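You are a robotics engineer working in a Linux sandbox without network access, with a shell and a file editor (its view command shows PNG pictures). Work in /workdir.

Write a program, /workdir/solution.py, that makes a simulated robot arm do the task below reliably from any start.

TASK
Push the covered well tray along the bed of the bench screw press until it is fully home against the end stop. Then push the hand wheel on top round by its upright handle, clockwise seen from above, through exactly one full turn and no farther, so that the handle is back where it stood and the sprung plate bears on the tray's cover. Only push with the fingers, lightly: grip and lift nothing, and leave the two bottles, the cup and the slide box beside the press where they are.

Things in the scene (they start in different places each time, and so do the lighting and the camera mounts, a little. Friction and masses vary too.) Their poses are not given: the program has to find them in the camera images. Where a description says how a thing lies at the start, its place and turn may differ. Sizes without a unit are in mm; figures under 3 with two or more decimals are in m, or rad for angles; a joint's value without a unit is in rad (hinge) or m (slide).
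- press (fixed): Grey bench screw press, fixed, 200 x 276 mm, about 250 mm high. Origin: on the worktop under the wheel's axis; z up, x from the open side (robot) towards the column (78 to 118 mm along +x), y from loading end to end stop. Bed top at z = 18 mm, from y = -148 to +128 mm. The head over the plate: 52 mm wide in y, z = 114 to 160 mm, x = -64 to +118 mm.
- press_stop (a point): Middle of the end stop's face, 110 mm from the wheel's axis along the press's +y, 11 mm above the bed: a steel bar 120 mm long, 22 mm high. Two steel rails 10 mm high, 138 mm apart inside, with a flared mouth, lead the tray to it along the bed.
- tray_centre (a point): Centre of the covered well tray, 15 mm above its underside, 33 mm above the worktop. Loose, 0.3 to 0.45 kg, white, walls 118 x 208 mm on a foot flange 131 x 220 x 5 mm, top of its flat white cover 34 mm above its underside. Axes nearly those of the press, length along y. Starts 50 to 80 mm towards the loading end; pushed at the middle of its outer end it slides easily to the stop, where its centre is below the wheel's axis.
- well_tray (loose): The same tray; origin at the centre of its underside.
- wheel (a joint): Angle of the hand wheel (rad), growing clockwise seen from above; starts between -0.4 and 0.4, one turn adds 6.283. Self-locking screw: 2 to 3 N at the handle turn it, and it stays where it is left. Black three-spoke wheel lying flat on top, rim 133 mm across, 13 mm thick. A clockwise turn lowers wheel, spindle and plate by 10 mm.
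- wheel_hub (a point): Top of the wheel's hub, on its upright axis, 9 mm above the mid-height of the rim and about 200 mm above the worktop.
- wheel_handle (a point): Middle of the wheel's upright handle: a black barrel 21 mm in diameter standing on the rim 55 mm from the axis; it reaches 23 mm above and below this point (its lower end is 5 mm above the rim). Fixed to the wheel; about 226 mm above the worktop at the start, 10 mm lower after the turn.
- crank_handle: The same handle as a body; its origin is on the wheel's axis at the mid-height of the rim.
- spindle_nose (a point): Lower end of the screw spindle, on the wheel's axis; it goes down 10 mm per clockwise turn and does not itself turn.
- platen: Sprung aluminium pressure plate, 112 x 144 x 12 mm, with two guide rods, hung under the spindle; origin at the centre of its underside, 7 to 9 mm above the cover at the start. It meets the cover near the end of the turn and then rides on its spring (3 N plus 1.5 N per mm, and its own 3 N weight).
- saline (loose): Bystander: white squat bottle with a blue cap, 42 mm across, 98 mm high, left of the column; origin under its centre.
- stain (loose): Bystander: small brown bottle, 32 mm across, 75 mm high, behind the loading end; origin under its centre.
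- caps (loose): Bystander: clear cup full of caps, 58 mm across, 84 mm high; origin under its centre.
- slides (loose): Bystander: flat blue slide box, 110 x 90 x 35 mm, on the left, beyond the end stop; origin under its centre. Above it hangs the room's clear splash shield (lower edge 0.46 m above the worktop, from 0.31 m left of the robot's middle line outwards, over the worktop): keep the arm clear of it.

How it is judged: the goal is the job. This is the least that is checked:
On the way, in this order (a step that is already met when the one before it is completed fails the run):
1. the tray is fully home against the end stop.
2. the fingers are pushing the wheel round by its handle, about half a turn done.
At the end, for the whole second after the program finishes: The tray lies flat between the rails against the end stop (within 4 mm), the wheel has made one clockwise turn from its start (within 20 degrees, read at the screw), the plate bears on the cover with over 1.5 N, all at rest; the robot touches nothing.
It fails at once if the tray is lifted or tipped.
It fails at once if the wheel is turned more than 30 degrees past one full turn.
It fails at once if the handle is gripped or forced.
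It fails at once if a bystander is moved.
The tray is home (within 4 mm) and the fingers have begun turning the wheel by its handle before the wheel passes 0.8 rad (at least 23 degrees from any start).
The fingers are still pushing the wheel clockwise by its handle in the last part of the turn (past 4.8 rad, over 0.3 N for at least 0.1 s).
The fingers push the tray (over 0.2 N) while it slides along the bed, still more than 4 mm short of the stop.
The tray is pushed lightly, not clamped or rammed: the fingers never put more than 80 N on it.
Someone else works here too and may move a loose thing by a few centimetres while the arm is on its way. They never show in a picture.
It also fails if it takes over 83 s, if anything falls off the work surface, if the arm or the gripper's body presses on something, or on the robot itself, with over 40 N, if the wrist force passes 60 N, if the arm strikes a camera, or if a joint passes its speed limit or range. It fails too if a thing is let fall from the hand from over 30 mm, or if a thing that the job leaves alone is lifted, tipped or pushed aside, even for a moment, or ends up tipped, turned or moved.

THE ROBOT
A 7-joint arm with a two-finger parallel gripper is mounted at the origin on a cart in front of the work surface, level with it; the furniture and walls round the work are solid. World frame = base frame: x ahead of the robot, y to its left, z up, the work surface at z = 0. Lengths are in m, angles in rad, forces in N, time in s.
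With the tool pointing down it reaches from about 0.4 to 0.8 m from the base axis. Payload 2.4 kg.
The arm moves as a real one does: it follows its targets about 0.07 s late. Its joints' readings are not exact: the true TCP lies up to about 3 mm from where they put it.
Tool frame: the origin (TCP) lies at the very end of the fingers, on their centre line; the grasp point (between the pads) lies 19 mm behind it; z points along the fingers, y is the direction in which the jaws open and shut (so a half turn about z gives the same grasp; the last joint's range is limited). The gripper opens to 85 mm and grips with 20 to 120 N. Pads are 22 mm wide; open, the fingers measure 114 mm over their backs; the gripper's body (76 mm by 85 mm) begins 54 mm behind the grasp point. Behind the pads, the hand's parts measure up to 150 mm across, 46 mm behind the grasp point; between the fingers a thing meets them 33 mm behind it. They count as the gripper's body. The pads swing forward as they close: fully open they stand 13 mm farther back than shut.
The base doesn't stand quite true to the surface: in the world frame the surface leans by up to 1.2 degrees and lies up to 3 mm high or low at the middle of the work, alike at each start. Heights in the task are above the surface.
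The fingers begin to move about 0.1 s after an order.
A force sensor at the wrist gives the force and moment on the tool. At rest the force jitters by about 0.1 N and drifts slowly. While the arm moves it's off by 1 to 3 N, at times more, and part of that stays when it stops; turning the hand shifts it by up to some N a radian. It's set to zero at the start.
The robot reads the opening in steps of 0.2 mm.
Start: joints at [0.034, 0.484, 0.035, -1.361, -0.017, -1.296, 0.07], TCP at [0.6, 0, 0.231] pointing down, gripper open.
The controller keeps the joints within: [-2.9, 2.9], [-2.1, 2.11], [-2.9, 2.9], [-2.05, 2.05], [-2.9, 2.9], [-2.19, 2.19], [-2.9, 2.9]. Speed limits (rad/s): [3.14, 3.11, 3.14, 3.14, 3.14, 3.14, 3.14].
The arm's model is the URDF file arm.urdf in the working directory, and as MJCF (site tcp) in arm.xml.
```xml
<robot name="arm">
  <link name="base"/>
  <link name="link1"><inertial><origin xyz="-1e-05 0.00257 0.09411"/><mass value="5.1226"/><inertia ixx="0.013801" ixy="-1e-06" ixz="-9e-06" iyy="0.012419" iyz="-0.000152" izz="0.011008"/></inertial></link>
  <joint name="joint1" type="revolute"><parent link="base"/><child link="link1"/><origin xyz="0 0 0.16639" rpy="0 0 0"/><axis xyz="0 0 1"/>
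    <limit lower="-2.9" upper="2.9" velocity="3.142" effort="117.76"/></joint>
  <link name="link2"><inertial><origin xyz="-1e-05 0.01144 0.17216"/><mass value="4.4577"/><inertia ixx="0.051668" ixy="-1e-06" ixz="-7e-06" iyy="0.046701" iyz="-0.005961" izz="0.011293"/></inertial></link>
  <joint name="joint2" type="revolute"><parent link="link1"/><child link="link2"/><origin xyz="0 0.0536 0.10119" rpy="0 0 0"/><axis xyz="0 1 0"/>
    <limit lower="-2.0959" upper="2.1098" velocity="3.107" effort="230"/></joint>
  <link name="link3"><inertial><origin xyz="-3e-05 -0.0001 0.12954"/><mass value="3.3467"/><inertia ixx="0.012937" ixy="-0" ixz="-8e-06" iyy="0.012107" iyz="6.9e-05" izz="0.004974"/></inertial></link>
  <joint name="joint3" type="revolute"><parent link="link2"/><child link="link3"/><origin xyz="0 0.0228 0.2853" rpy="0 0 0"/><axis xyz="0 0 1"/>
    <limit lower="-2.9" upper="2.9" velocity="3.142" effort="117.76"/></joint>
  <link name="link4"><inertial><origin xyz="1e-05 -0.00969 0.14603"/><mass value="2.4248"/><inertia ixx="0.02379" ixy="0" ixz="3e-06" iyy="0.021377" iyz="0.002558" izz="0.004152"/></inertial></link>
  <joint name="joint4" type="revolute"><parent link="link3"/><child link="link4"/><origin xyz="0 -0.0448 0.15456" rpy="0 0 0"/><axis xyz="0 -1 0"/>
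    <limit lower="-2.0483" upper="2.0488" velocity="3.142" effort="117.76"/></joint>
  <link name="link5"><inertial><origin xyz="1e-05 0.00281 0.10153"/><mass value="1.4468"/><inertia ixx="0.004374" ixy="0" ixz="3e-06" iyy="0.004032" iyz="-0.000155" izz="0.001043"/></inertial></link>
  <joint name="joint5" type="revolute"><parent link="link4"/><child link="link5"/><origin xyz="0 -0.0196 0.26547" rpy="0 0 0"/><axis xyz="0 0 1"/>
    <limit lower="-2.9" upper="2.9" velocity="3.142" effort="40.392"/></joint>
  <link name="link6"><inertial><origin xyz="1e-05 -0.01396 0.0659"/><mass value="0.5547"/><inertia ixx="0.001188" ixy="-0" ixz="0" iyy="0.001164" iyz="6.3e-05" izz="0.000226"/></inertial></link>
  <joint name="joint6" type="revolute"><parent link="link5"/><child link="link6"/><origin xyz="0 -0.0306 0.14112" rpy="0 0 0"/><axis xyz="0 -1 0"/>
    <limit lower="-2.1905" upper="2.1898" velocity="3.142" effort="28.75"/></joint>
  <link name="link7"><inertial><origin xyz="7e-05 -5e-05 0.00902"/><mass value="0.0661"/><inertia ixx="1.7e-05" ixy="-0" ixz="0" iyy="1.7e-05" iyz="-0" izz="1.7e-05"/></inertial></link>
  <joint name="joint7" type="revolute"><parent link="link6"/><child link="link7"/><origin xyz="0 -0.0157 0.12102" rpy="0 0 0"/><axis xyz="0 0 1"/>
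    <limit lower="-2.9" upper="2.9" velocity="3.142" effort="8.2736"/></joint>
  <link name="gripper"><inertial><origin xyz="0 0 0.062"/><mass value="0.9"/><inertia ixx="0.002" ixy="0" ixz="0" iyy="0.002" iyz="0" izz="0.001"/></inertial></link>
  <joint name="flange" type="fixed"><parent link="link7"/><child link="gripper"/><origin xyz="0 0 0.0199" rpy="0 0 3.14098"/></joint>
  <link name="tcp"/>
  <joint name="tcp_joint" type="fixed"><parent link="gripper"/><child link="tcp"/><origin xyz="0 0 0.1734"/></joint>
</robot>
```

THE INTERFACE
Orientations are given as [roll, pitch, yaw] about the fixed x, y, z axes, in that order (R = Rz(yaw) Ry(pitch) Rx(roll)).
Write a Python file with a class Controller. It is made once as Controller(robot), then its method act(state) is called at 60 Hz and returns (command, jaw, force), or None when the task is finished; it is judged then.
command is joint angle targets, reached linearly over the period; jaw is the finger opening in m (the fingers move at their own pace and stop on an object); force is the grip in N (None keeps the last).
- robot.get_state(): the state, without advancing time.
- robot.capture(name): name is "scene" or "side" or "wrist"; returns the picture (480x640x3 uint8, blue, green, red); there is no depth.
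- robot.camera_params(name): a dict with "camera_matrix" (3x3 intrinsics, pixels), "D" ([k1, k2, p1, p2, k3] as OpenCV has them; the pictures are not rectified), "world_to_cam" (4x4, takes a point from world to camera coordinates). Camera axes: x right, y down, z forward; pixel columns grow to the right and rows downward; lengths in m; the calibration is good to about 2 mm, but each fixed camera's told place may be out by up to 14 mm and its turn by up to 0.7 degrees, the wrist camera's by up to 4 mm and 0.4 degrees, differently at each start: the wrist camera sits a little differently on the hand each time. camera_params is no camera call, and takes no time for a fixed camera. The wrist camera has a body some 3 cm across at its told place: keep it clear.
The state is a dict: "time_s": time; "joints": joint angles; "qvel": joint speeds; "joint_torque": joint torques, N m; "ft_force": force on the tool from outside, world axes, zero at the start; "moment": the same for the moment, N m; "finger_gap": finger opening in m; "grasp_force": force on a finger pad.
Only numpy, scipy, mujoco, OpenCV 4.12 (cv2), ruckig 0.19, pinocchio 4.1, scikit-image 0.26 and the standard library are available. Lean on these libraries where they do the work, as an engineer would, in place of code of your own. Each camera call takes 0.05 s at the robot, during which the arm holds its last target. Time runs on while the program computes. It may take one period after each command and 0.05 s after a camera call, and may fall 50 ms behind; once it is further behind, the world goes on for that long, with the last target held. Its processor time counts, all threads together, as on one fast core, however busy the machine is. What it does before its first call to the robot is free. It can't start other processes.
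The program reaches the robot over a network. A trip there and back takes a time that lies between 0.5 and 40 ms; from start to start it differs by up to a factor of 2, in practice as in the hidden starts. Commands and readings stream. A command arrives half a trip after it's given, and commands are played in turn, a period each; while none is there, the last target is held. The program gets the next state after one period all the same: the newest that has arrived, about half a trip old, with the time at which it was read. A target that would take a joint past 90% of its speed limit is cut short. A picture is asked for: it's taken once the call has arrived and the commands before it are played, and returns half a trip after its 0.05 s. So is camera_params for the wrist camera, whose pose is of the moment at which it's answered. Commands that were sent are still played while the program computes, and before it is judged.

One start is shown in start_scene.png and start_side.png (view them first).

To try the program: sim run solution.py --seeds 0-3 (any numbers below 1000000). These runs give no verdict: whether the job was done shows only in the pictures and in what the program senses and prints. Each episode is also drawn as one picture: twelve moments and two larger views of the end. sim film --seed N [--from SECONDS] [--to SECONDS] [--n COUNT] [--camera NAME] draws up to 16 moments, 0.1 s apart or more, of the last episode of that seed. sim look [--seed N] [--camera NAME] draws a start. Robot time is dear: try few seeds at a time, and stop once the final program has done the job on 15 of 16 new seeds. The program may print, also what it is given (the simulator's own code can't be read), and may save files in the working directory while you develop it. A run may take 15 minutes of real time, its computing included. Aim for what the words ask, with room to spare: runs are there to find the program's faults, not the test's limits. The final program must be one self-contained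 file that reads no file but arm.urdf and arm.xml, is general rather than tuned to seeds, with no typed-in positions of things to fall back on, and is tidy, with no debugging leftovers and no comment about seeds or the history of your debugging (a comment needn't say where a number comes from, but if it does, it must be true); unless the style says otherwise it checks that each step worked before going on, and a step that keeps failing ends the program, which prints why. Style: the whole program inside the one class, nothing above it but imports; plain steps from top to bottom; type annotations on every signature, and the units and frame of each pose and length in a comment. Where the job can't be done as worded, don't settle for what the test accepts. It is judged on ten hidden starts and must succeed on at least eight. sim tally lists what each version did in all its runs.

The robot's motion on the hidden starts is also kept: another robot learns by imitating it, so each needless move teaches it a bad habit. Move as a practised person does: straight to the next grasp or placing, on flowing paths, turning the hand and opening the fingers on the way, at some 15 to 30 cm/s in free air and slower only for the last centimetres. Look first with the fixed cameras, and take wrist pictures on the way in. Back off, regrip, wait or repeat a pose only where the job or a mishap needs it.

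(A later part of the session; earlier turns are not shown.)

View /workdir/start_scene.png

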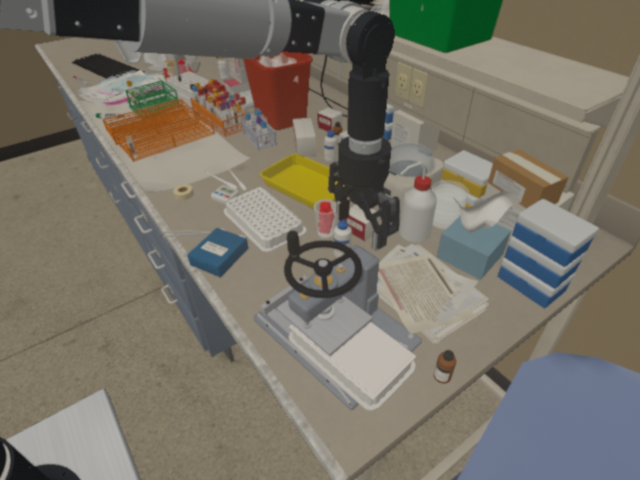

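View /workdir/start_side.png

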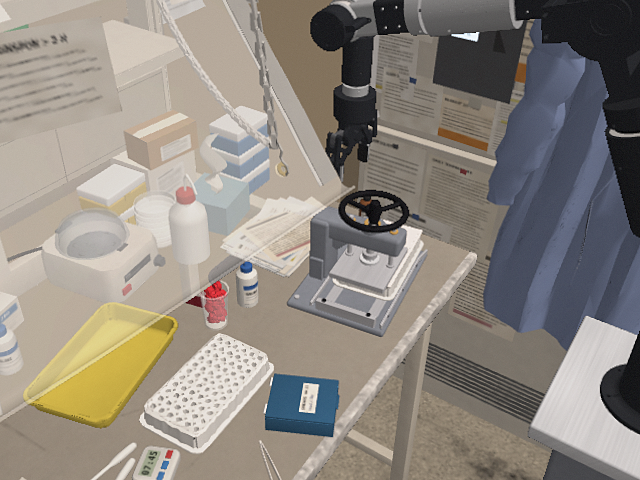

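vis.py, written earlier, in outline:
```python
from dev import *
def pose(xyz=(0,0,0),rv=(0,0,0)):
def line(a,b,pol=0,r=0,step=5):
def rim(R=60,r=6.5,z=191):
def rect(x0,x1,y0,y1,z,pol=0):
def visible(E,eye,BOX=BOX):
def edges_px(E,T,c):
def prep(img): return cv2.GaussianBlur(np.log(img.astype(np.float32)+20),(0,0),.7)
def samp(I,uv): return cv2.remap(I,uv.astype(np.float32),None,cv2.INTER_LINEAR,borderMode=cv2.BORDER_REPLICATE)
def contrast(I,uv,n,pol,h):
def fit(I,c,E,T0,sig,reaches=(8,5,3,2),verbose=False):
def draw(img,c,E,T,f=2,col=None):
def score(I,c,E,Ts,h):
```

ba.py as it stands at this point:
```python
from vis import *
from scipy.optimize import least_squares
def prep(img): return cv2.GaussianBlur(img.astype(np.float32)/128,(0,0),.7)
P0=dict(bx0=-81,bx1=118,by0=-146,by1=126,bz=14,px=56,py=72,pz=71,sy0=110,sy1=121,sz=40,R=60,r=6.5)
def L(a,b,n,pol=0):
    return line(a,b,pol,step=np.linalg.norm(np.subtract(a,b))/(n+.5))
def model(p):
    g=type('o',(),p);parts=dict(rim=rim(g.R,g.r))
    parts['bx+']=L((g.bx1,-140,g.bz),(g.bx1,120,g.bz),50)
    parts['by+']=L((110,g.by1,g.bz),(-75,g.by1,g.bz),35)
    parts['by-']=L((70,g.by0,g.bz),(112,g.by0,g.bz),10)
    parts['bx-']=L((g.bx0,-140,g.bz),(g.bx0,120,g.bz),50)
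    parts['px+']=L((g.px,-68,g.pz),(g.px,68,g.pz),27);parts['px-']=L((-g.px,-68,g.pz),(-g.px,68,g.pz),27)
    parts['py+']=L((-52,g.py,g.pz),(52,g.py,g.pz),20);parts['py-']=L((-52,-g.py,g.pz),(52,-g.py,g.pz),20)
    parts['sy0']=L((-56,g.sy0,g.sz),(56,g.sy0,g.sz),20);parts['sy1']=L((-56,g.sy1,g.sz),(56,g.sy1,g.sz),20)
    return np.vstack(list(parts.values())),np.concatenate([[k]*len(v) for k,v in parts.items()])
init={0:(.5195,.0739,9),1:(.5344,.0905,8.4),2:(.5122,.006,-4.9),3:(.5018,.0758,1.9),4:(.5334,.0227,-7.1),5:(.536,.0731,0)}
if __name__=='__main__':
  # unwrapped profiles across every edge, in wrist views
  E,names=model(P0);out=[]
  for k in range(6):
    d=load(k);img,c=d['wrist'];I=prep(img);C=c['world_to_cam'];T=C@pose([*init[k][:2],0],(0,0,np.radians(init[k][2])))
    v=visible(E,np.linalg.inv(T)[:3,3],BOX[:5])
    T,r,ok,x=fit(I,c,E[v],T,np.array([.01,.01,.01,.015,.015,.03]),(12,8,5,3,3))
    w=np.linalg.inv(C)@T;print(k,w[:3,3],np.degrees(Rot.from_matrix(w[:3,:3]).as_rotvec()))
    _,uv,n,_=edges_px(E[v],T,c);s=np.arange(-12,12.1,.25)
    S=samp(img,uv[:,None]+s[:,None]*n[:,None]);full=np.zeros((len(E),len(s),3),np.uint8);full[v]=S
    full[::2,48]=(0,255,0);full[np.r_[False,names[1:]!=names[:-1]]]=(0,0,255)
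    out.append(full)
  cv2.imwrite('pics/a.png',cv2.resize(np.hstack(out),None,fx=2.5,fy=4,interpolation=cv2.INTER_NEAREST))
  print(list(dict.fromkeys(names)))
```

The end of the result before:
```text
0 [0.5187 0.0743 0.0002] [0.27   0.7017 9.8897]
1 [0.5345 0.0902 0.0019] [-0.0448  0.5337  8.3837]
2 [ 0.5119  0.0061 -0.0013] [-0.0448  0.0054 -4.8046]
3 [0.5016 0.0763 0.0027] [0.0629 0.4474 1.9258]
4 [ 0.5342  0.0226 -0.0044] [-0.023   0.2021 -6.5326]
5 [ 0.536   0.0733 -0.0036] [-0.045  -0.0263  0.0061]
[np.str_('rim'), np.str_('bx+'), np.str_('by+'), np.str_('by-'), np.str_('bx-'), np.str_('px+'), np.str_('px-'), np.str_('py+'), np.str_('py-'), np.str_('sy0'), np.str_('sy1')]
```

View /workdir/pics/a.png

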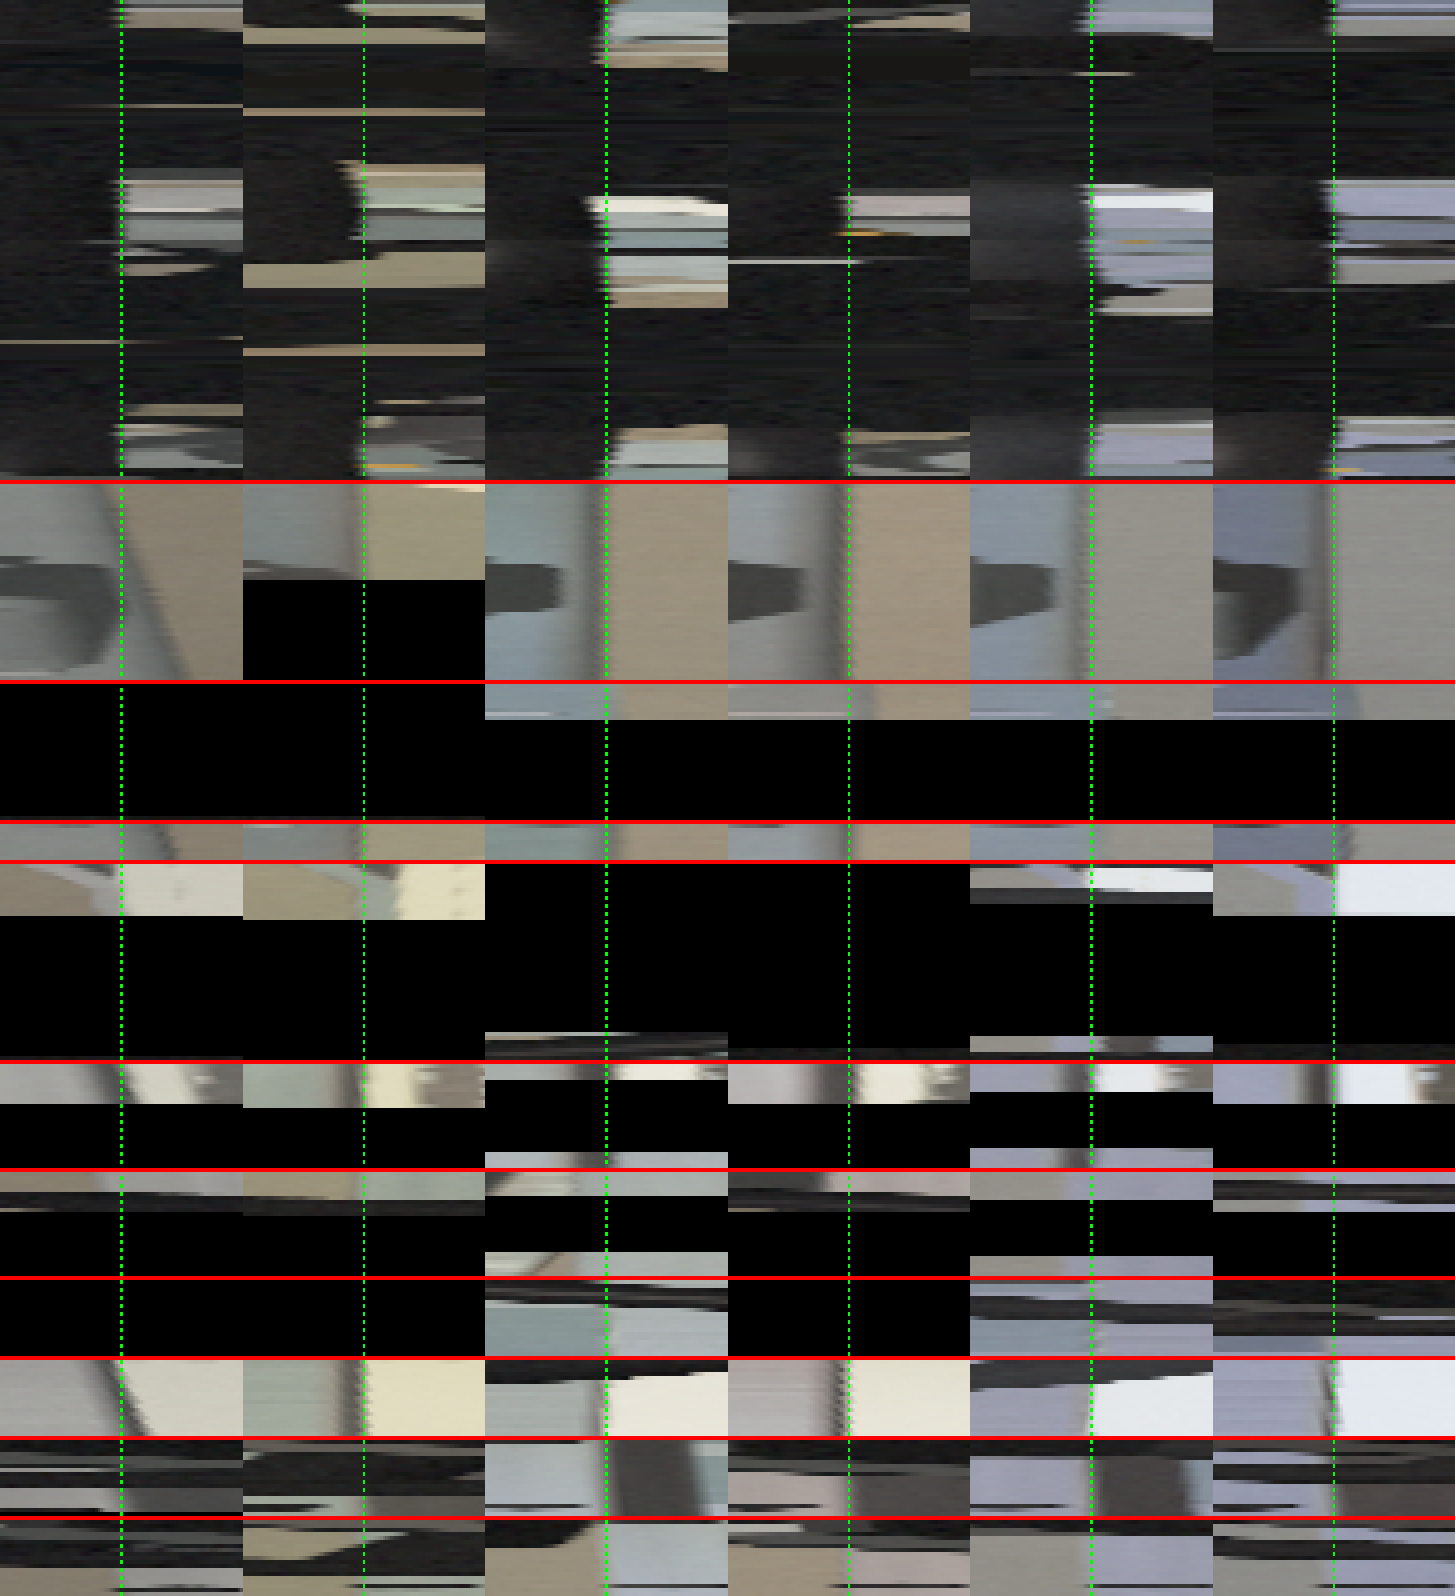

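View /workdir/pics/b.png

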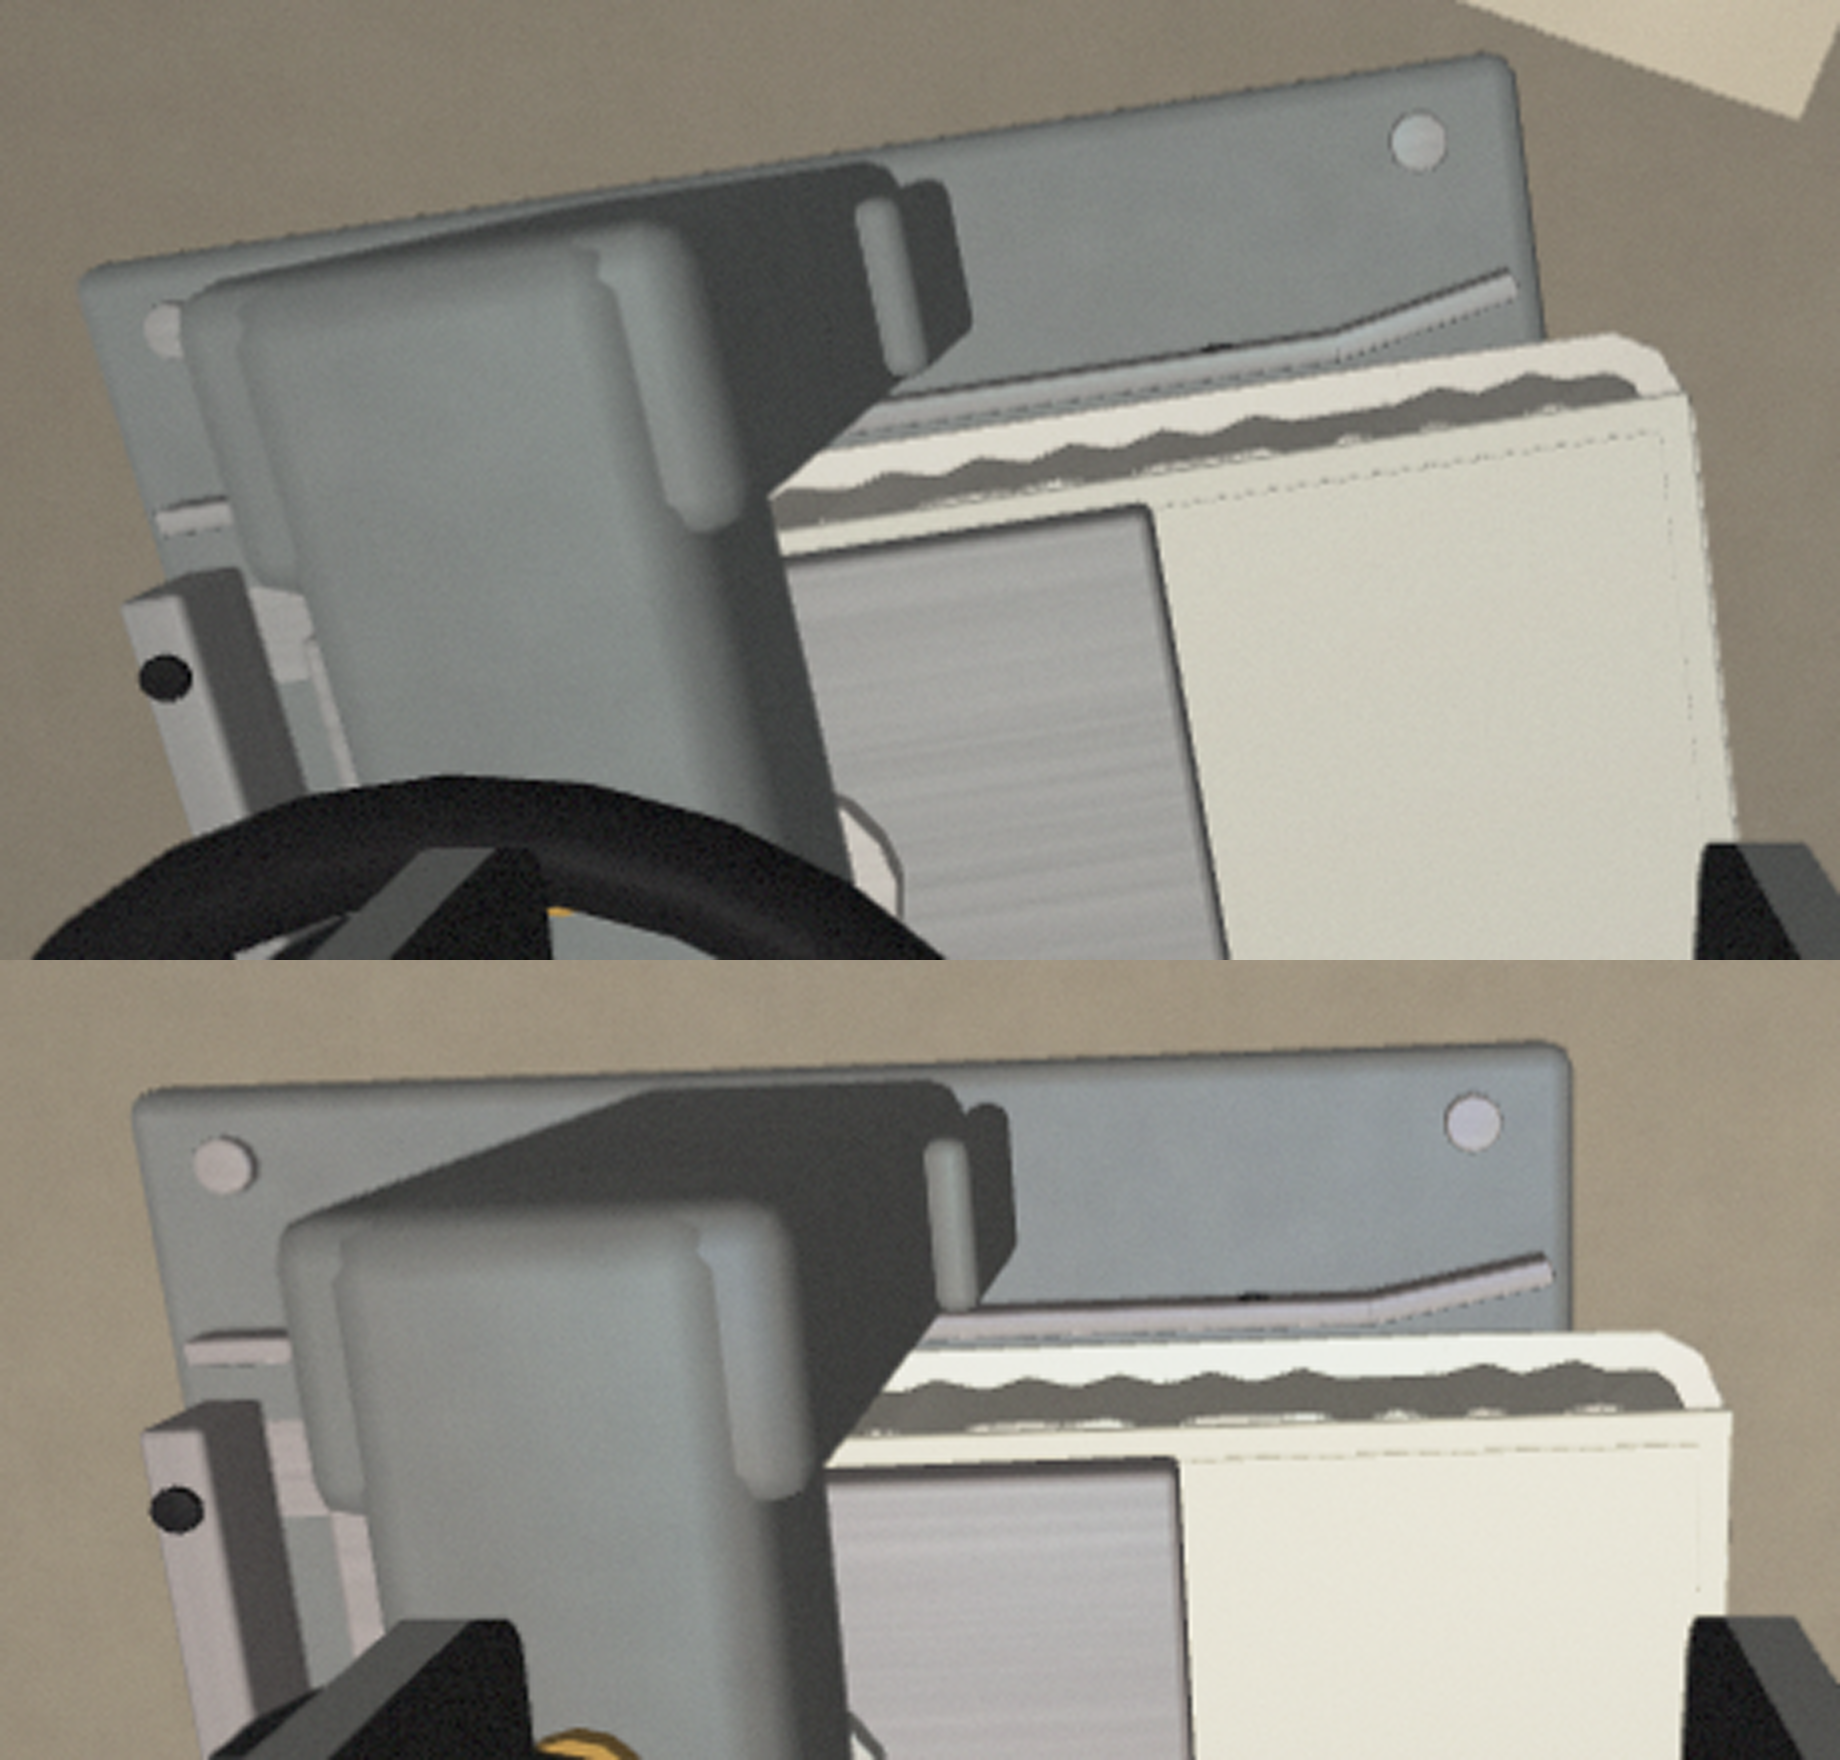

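```bash
cd /workdir; cat > ba.py <<'E'
from vis import *
from scipy.optimize import least_squares
def prep(img): return cv2.GaussianBlur(img.astype(np.float32)/128,(0,0),.7)
P0=dict(bx0=-80,bx1=120,by0=-148,by1=128,bz=16,bz0=2,px=56,py=72,pz=71,pz0=61,sy0=110,sy1=121,sz=40,R=60,r=6.5,rz=191)
def L(a,b,n,pol=0):
    return line(a,b,pol,step=np.linalg.norm(np.subtract(a,b))/(n+.5))
def outline(x0,x1,y0,y1,z0,z1,eye,ns,nom):
    c=np.array([(x0,y0),(x1,y0),(x1,y1),(x0,y1)]);out=[]
    near=[eye[1]<nom[2],eye[0]>nom[1],eye[1]>nom[3],eye[0]<nom[0]]
    for i in range(4):
        z=z0 if near[i] else z1
        out.append(L((*c[i],z),(*c[(i+1)%4],z),ns[i%2],1 if near[i] else 0)[1:-1])
    return out
def model(p,eye):
    g=type('o',(),p);parts=dict(rim=rim(g.R,g.r,g.rz));eye=eye*1000
    for nm,r in dict(b=outline(g.bx0,g.bx1,g.by0,g.by1,g.bz0,g.bz,eye,(40,55),(-80,120,-148,128)),p=outline(-g.px,g.px,-g.py,g.py,g.pz0,g.pz,eye,(22,28),(-56,56,-72,72))).items():
        for s,e in zip(('y-','x+','y+','x-'),r): parts[nm+s]=e
    parts['sy0']=L((-56,g.sy0,g.sz),(56,g.sy0,g.sz),20);parts['sy1']=L((-56,g.sy1,g.sz),(56,g.sy1,g.sz),20)
    return np.vstack(list(parts.values())),np.concatenate([[k]*len(v) for k,v in parts.items()])
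BOX=np.array([[-64,-26,114,118,26,160],[78,-33,18,118,33,160],[-55,-71,61,55,71,71],[-60,110,18,60,121,40],[-62,-187,20,62,54,52]])/1000
init={0:[(.5255,.0737,8),(.5127,.0936,8),(.5195,.0739,8)],1:[(.5401,.0821,7.5),(.531,.0857,7.6),(.5344,.0905,8.4)],2:[(.5065,.0124,-5),(.5252,.0286,-5),(.5122,.006,-4.9)],3:[(.499,.0732,1.5),(.505,.072,1),(.5018,.0758,1.9)],4:[(.5239,.0241,-7),(.5281,.03,-7),(.5334,.0227,-6.6)],5:[(.5295,.0682,0),(.5311,.0828,0),(.536,.0731,0)]}
sig=np.array([.01,.01,.01,.015,.015,.03])
def match(I,c,E,T,reach):
    P,uv,n,J=edges_px(E,T,c);s=np.arange(-reach,reach+.1,.125)
    g=contrast(I,uv[:,None]+s[:,None]*n[:,None],n[:,None],E[:,7:],.7);k=g.argmax(1)
    ok=(g.max(1)>.03)&(k>0)&(k<len(s)-1)&(uv>2).all(1)&(uv<[637,477]).all(1)
    return uv+s[k,None]*n,ok
if __name__=='__main__':
  V=[];p=dict(P0)
  for k in range(6):
    d=load(k)
    for j,nm in enumerate(('scene','side','wrist')):
        img,c=d[nm];i=init[k][j];T=c['world_to_cam']@pose([*i[:2],0],(0,0,np.radians(i[2])))
        V.append(dict(k=k,nm=nm,img=img,I=prep(img),c=c,T=T,T0=T,eye=np.linalg.inv(T)[:3,3]))
  for it in range(5):
    for v in V:
        E,names=model(p,v['eye']);vv=visible(E,v['eye'],BOX)
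        v['T'],r,ok,x=fit(v['I'],v['c'],E[vv],v['T0'],sig,(12,12,8,5,3,3) if v['nm']=='wrist' else (4,4,3,2,2))
        v['uv'],ok=match(v['I'],v['c'],E,v['T'],(5 if v['nm']=='wrist' else 2.5) if it<3 else 2);v['ok']=ok&vv
    keys=list(p)
    def f(x):
        q=dict(zip(keys,x[:len(keys)]));out=[(x[:len(keys)]-np.array(list(P0.values())))/np.array([.05 if k in('rz',) else 1.5 for k in keys])]
        for v,y in zip(V,x[len(keys):].reshape(-1,6)):
            E,_=model(q,v['eye']);_,uv,n,_=edges_px(E[v['ok']],v['T']@pose(y[:3]/1000,y[3:]/200),v['c'])
            out+= [((uv-v['uv'][v['ok']])*n).sum(1),y/10]
        return np.concatenate(out)
    s=least_squares(f,np.r_[list(p.values()),np.zeros(6*len(V))],loss='cauchy',f_scale=.6,max_nfev=8)
    p=dict(zip(keys,s.x));print({k:round(float(v),1) for k,v in p.items()})
  out=[]
  for v in V:
    E,names=model(p,v['eye']);vv=visible(E,v['eye'],BOX);c=v['c']
    T,r,ok,x=fit(v['I'],c,E[vv],v['T0'],sig,(12,12,8,5,3,3) if v['nm']=='wrist' else (4,4,3,2,2))
    w=np.linalg.inv(c['world_to_cam'])@T;print(v['k'],v['nm'],w[:3,3],np.degrees(Rot.from_matrix(w[:3,:3]).as_rotvec()),(ok&(abs(r)<.7)).mean().round(2))
    _,uv,n,_=edges_px(E[vv],T,c);s=np.arange(-8,8.1,.25)
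    S=samp(v['img'],uv[:,None]+s[:,None]*n[:,None]);full=np.zeros((len(E),len(s),3),np.uint8);full[vv]=S
    full[::2,32]=(0,255,0);full[np.r_[False,names[1:]!=names[:-1]]]=(0,0,255)
    out.append(full)
  cv2.imwrite('pics/a.png',cv2.resize(np.hstack(out[0::3]+out[1::3]+out[2::3]),None,fx=1.7,fy=3.5,interpolation=cv2.INTER_NEAREST))
E
time python ba.py
```

View /workdir/pics/a.png

```text
{'bx0': -80.1, 'bx1': 120.3, 'by0': -148.0, 'by1': 128.2, 'bz': 14.0, 'bz0': 6.5, 'px': 55.7, 'py': 71.9, 'pz': 72.3, 'pz0': 61.9, 'sy0': 110.8, 'sy1': 122.2, 'sz': 38.7, 'R': 59.8, 'r': 6.4, 'rz': 191.0}
{'bx0': -80.1, 'bx1': 120.0, 'by0': -147.8, 'by1': 128.3, 'bz': 13.8, 'bz0': 7.5, 'px': 55.6, 'py': 71.7, 'pz': 72.6, 'pz0': 62.2, 'sy0': 110.7, 'sy1': 122.0, 'sz': 38.9, 'R': 59.7, 'r': 6.4, 'rz': 191.0}
{'bx0': -80.1, 'bx1': 119.9, 'by0': -147.7, 'by1': 128.2, 'bz': 13.9, 'bz0': 8.0, 'px': 55.6, 'py': 71.7, 'pz': 72.6, 'pz0': 62.6, 'sy0': 110.4, 'sy1': 121.7, 'sz': 39.3, 'R': 59.6, 'r': 6.4, 'rz': 191.0}
{'bx0': -80.0, 'bx1': 119.7, 'by0': -147.4, 'by1': 128.0, 'bz': 14.2, 'bz0': 8.2, 'px': 55.5, 'py': 71.6, 'pz': 72.8, 'pz0': 62.7, 'sy0': 110.3, 'sy1': 121.6, 'sz': 39.5, 'R': 59.6, 'r': 6.4, 'rz': 191.0}
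{'bx0': -80.0, 'bx1': 119.7, 'by0': -147.4, 'by1': 128.0, 'bz': 14.1, 'bz0': 8.3, 'px': 55.5, 'py': 71.5, 'pz': 72.8, 'pz0': 62.7, 'sy0': 110.2, 'sy1': 121.5, 'sz': 39.6, 'R': 59.5, 'r': 6.4, 'rz': 191.0}
0 scene [0.5201 0.0694 0.0118] [0.4056 0.7887 7.5538] 0.92
0 side [ 0.5162  0.0851 -0.0126] [0.1707 0.8743 7.9546] 0.88
0 wrist [0.5192 0.0742 0.0013] [0.4203 0.8206 8.4921] 0.6
1 scene [ 0.5428  0.0867 -0.0011] [0.2172 0.1606 7.8296] 0.93
1 side [ 0.5327  0.0828 -0.0025] [-0.179   0.5923  7.5372] 0.91
1 wrist [ 0.5328  0.0916 -0.0004] [0.219  0.8015 8.2291] 0.52
2 scene [0.507  0.0158 0.0005] [ 0.4    0.522 -4.926] 0.94
2 side [ 0.5288  0.0262 -0.0028] [ 0.2567  0.0119 -4.8943] 0.9
2 wrist [ 0.5094  0.0061 -0.001 ] [-0.1659  0.8497 -4.8034] 0.64
3 scene [ 0.5004  0.0775 -0.0031] [-0.2346  0.1538  1.7665] 0.95
3 side [0.5034 0.0755 0.0108] [-0.4303  0.2364  1.1855] 0.88
3 wrist [0.499  0.0768 0.0018] [0.3093 0.9874 1.9389] 0.56
4 scene [0.5231 0.0226 0.0051] [-0.0375  0.9667 -6.8185] 0.93
4 side [ 0.5339  0.0229 -0.0091] [-0.0531  0.7316 -6.9331] 0.9
4 wrist [ 0.5322  0.0228 -0.0043] [ 0.0759  0.8996 -6.4888] 0.62
5 scene [0.5308 0.0716 0.0014] [-0.2496  0.7241  0.1392] 0.92
5 side [ 0.5334  0.0794 -0.0004] [ 0.1154  0.2561 -0.1607] 0.93
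5 wrist [ 0.534   0.073  -0.0023] [-0.0142  0.7897 -0.0141] 0.61

real	2m55.333s
user	3m16.048s
sys	0m0.851s
```

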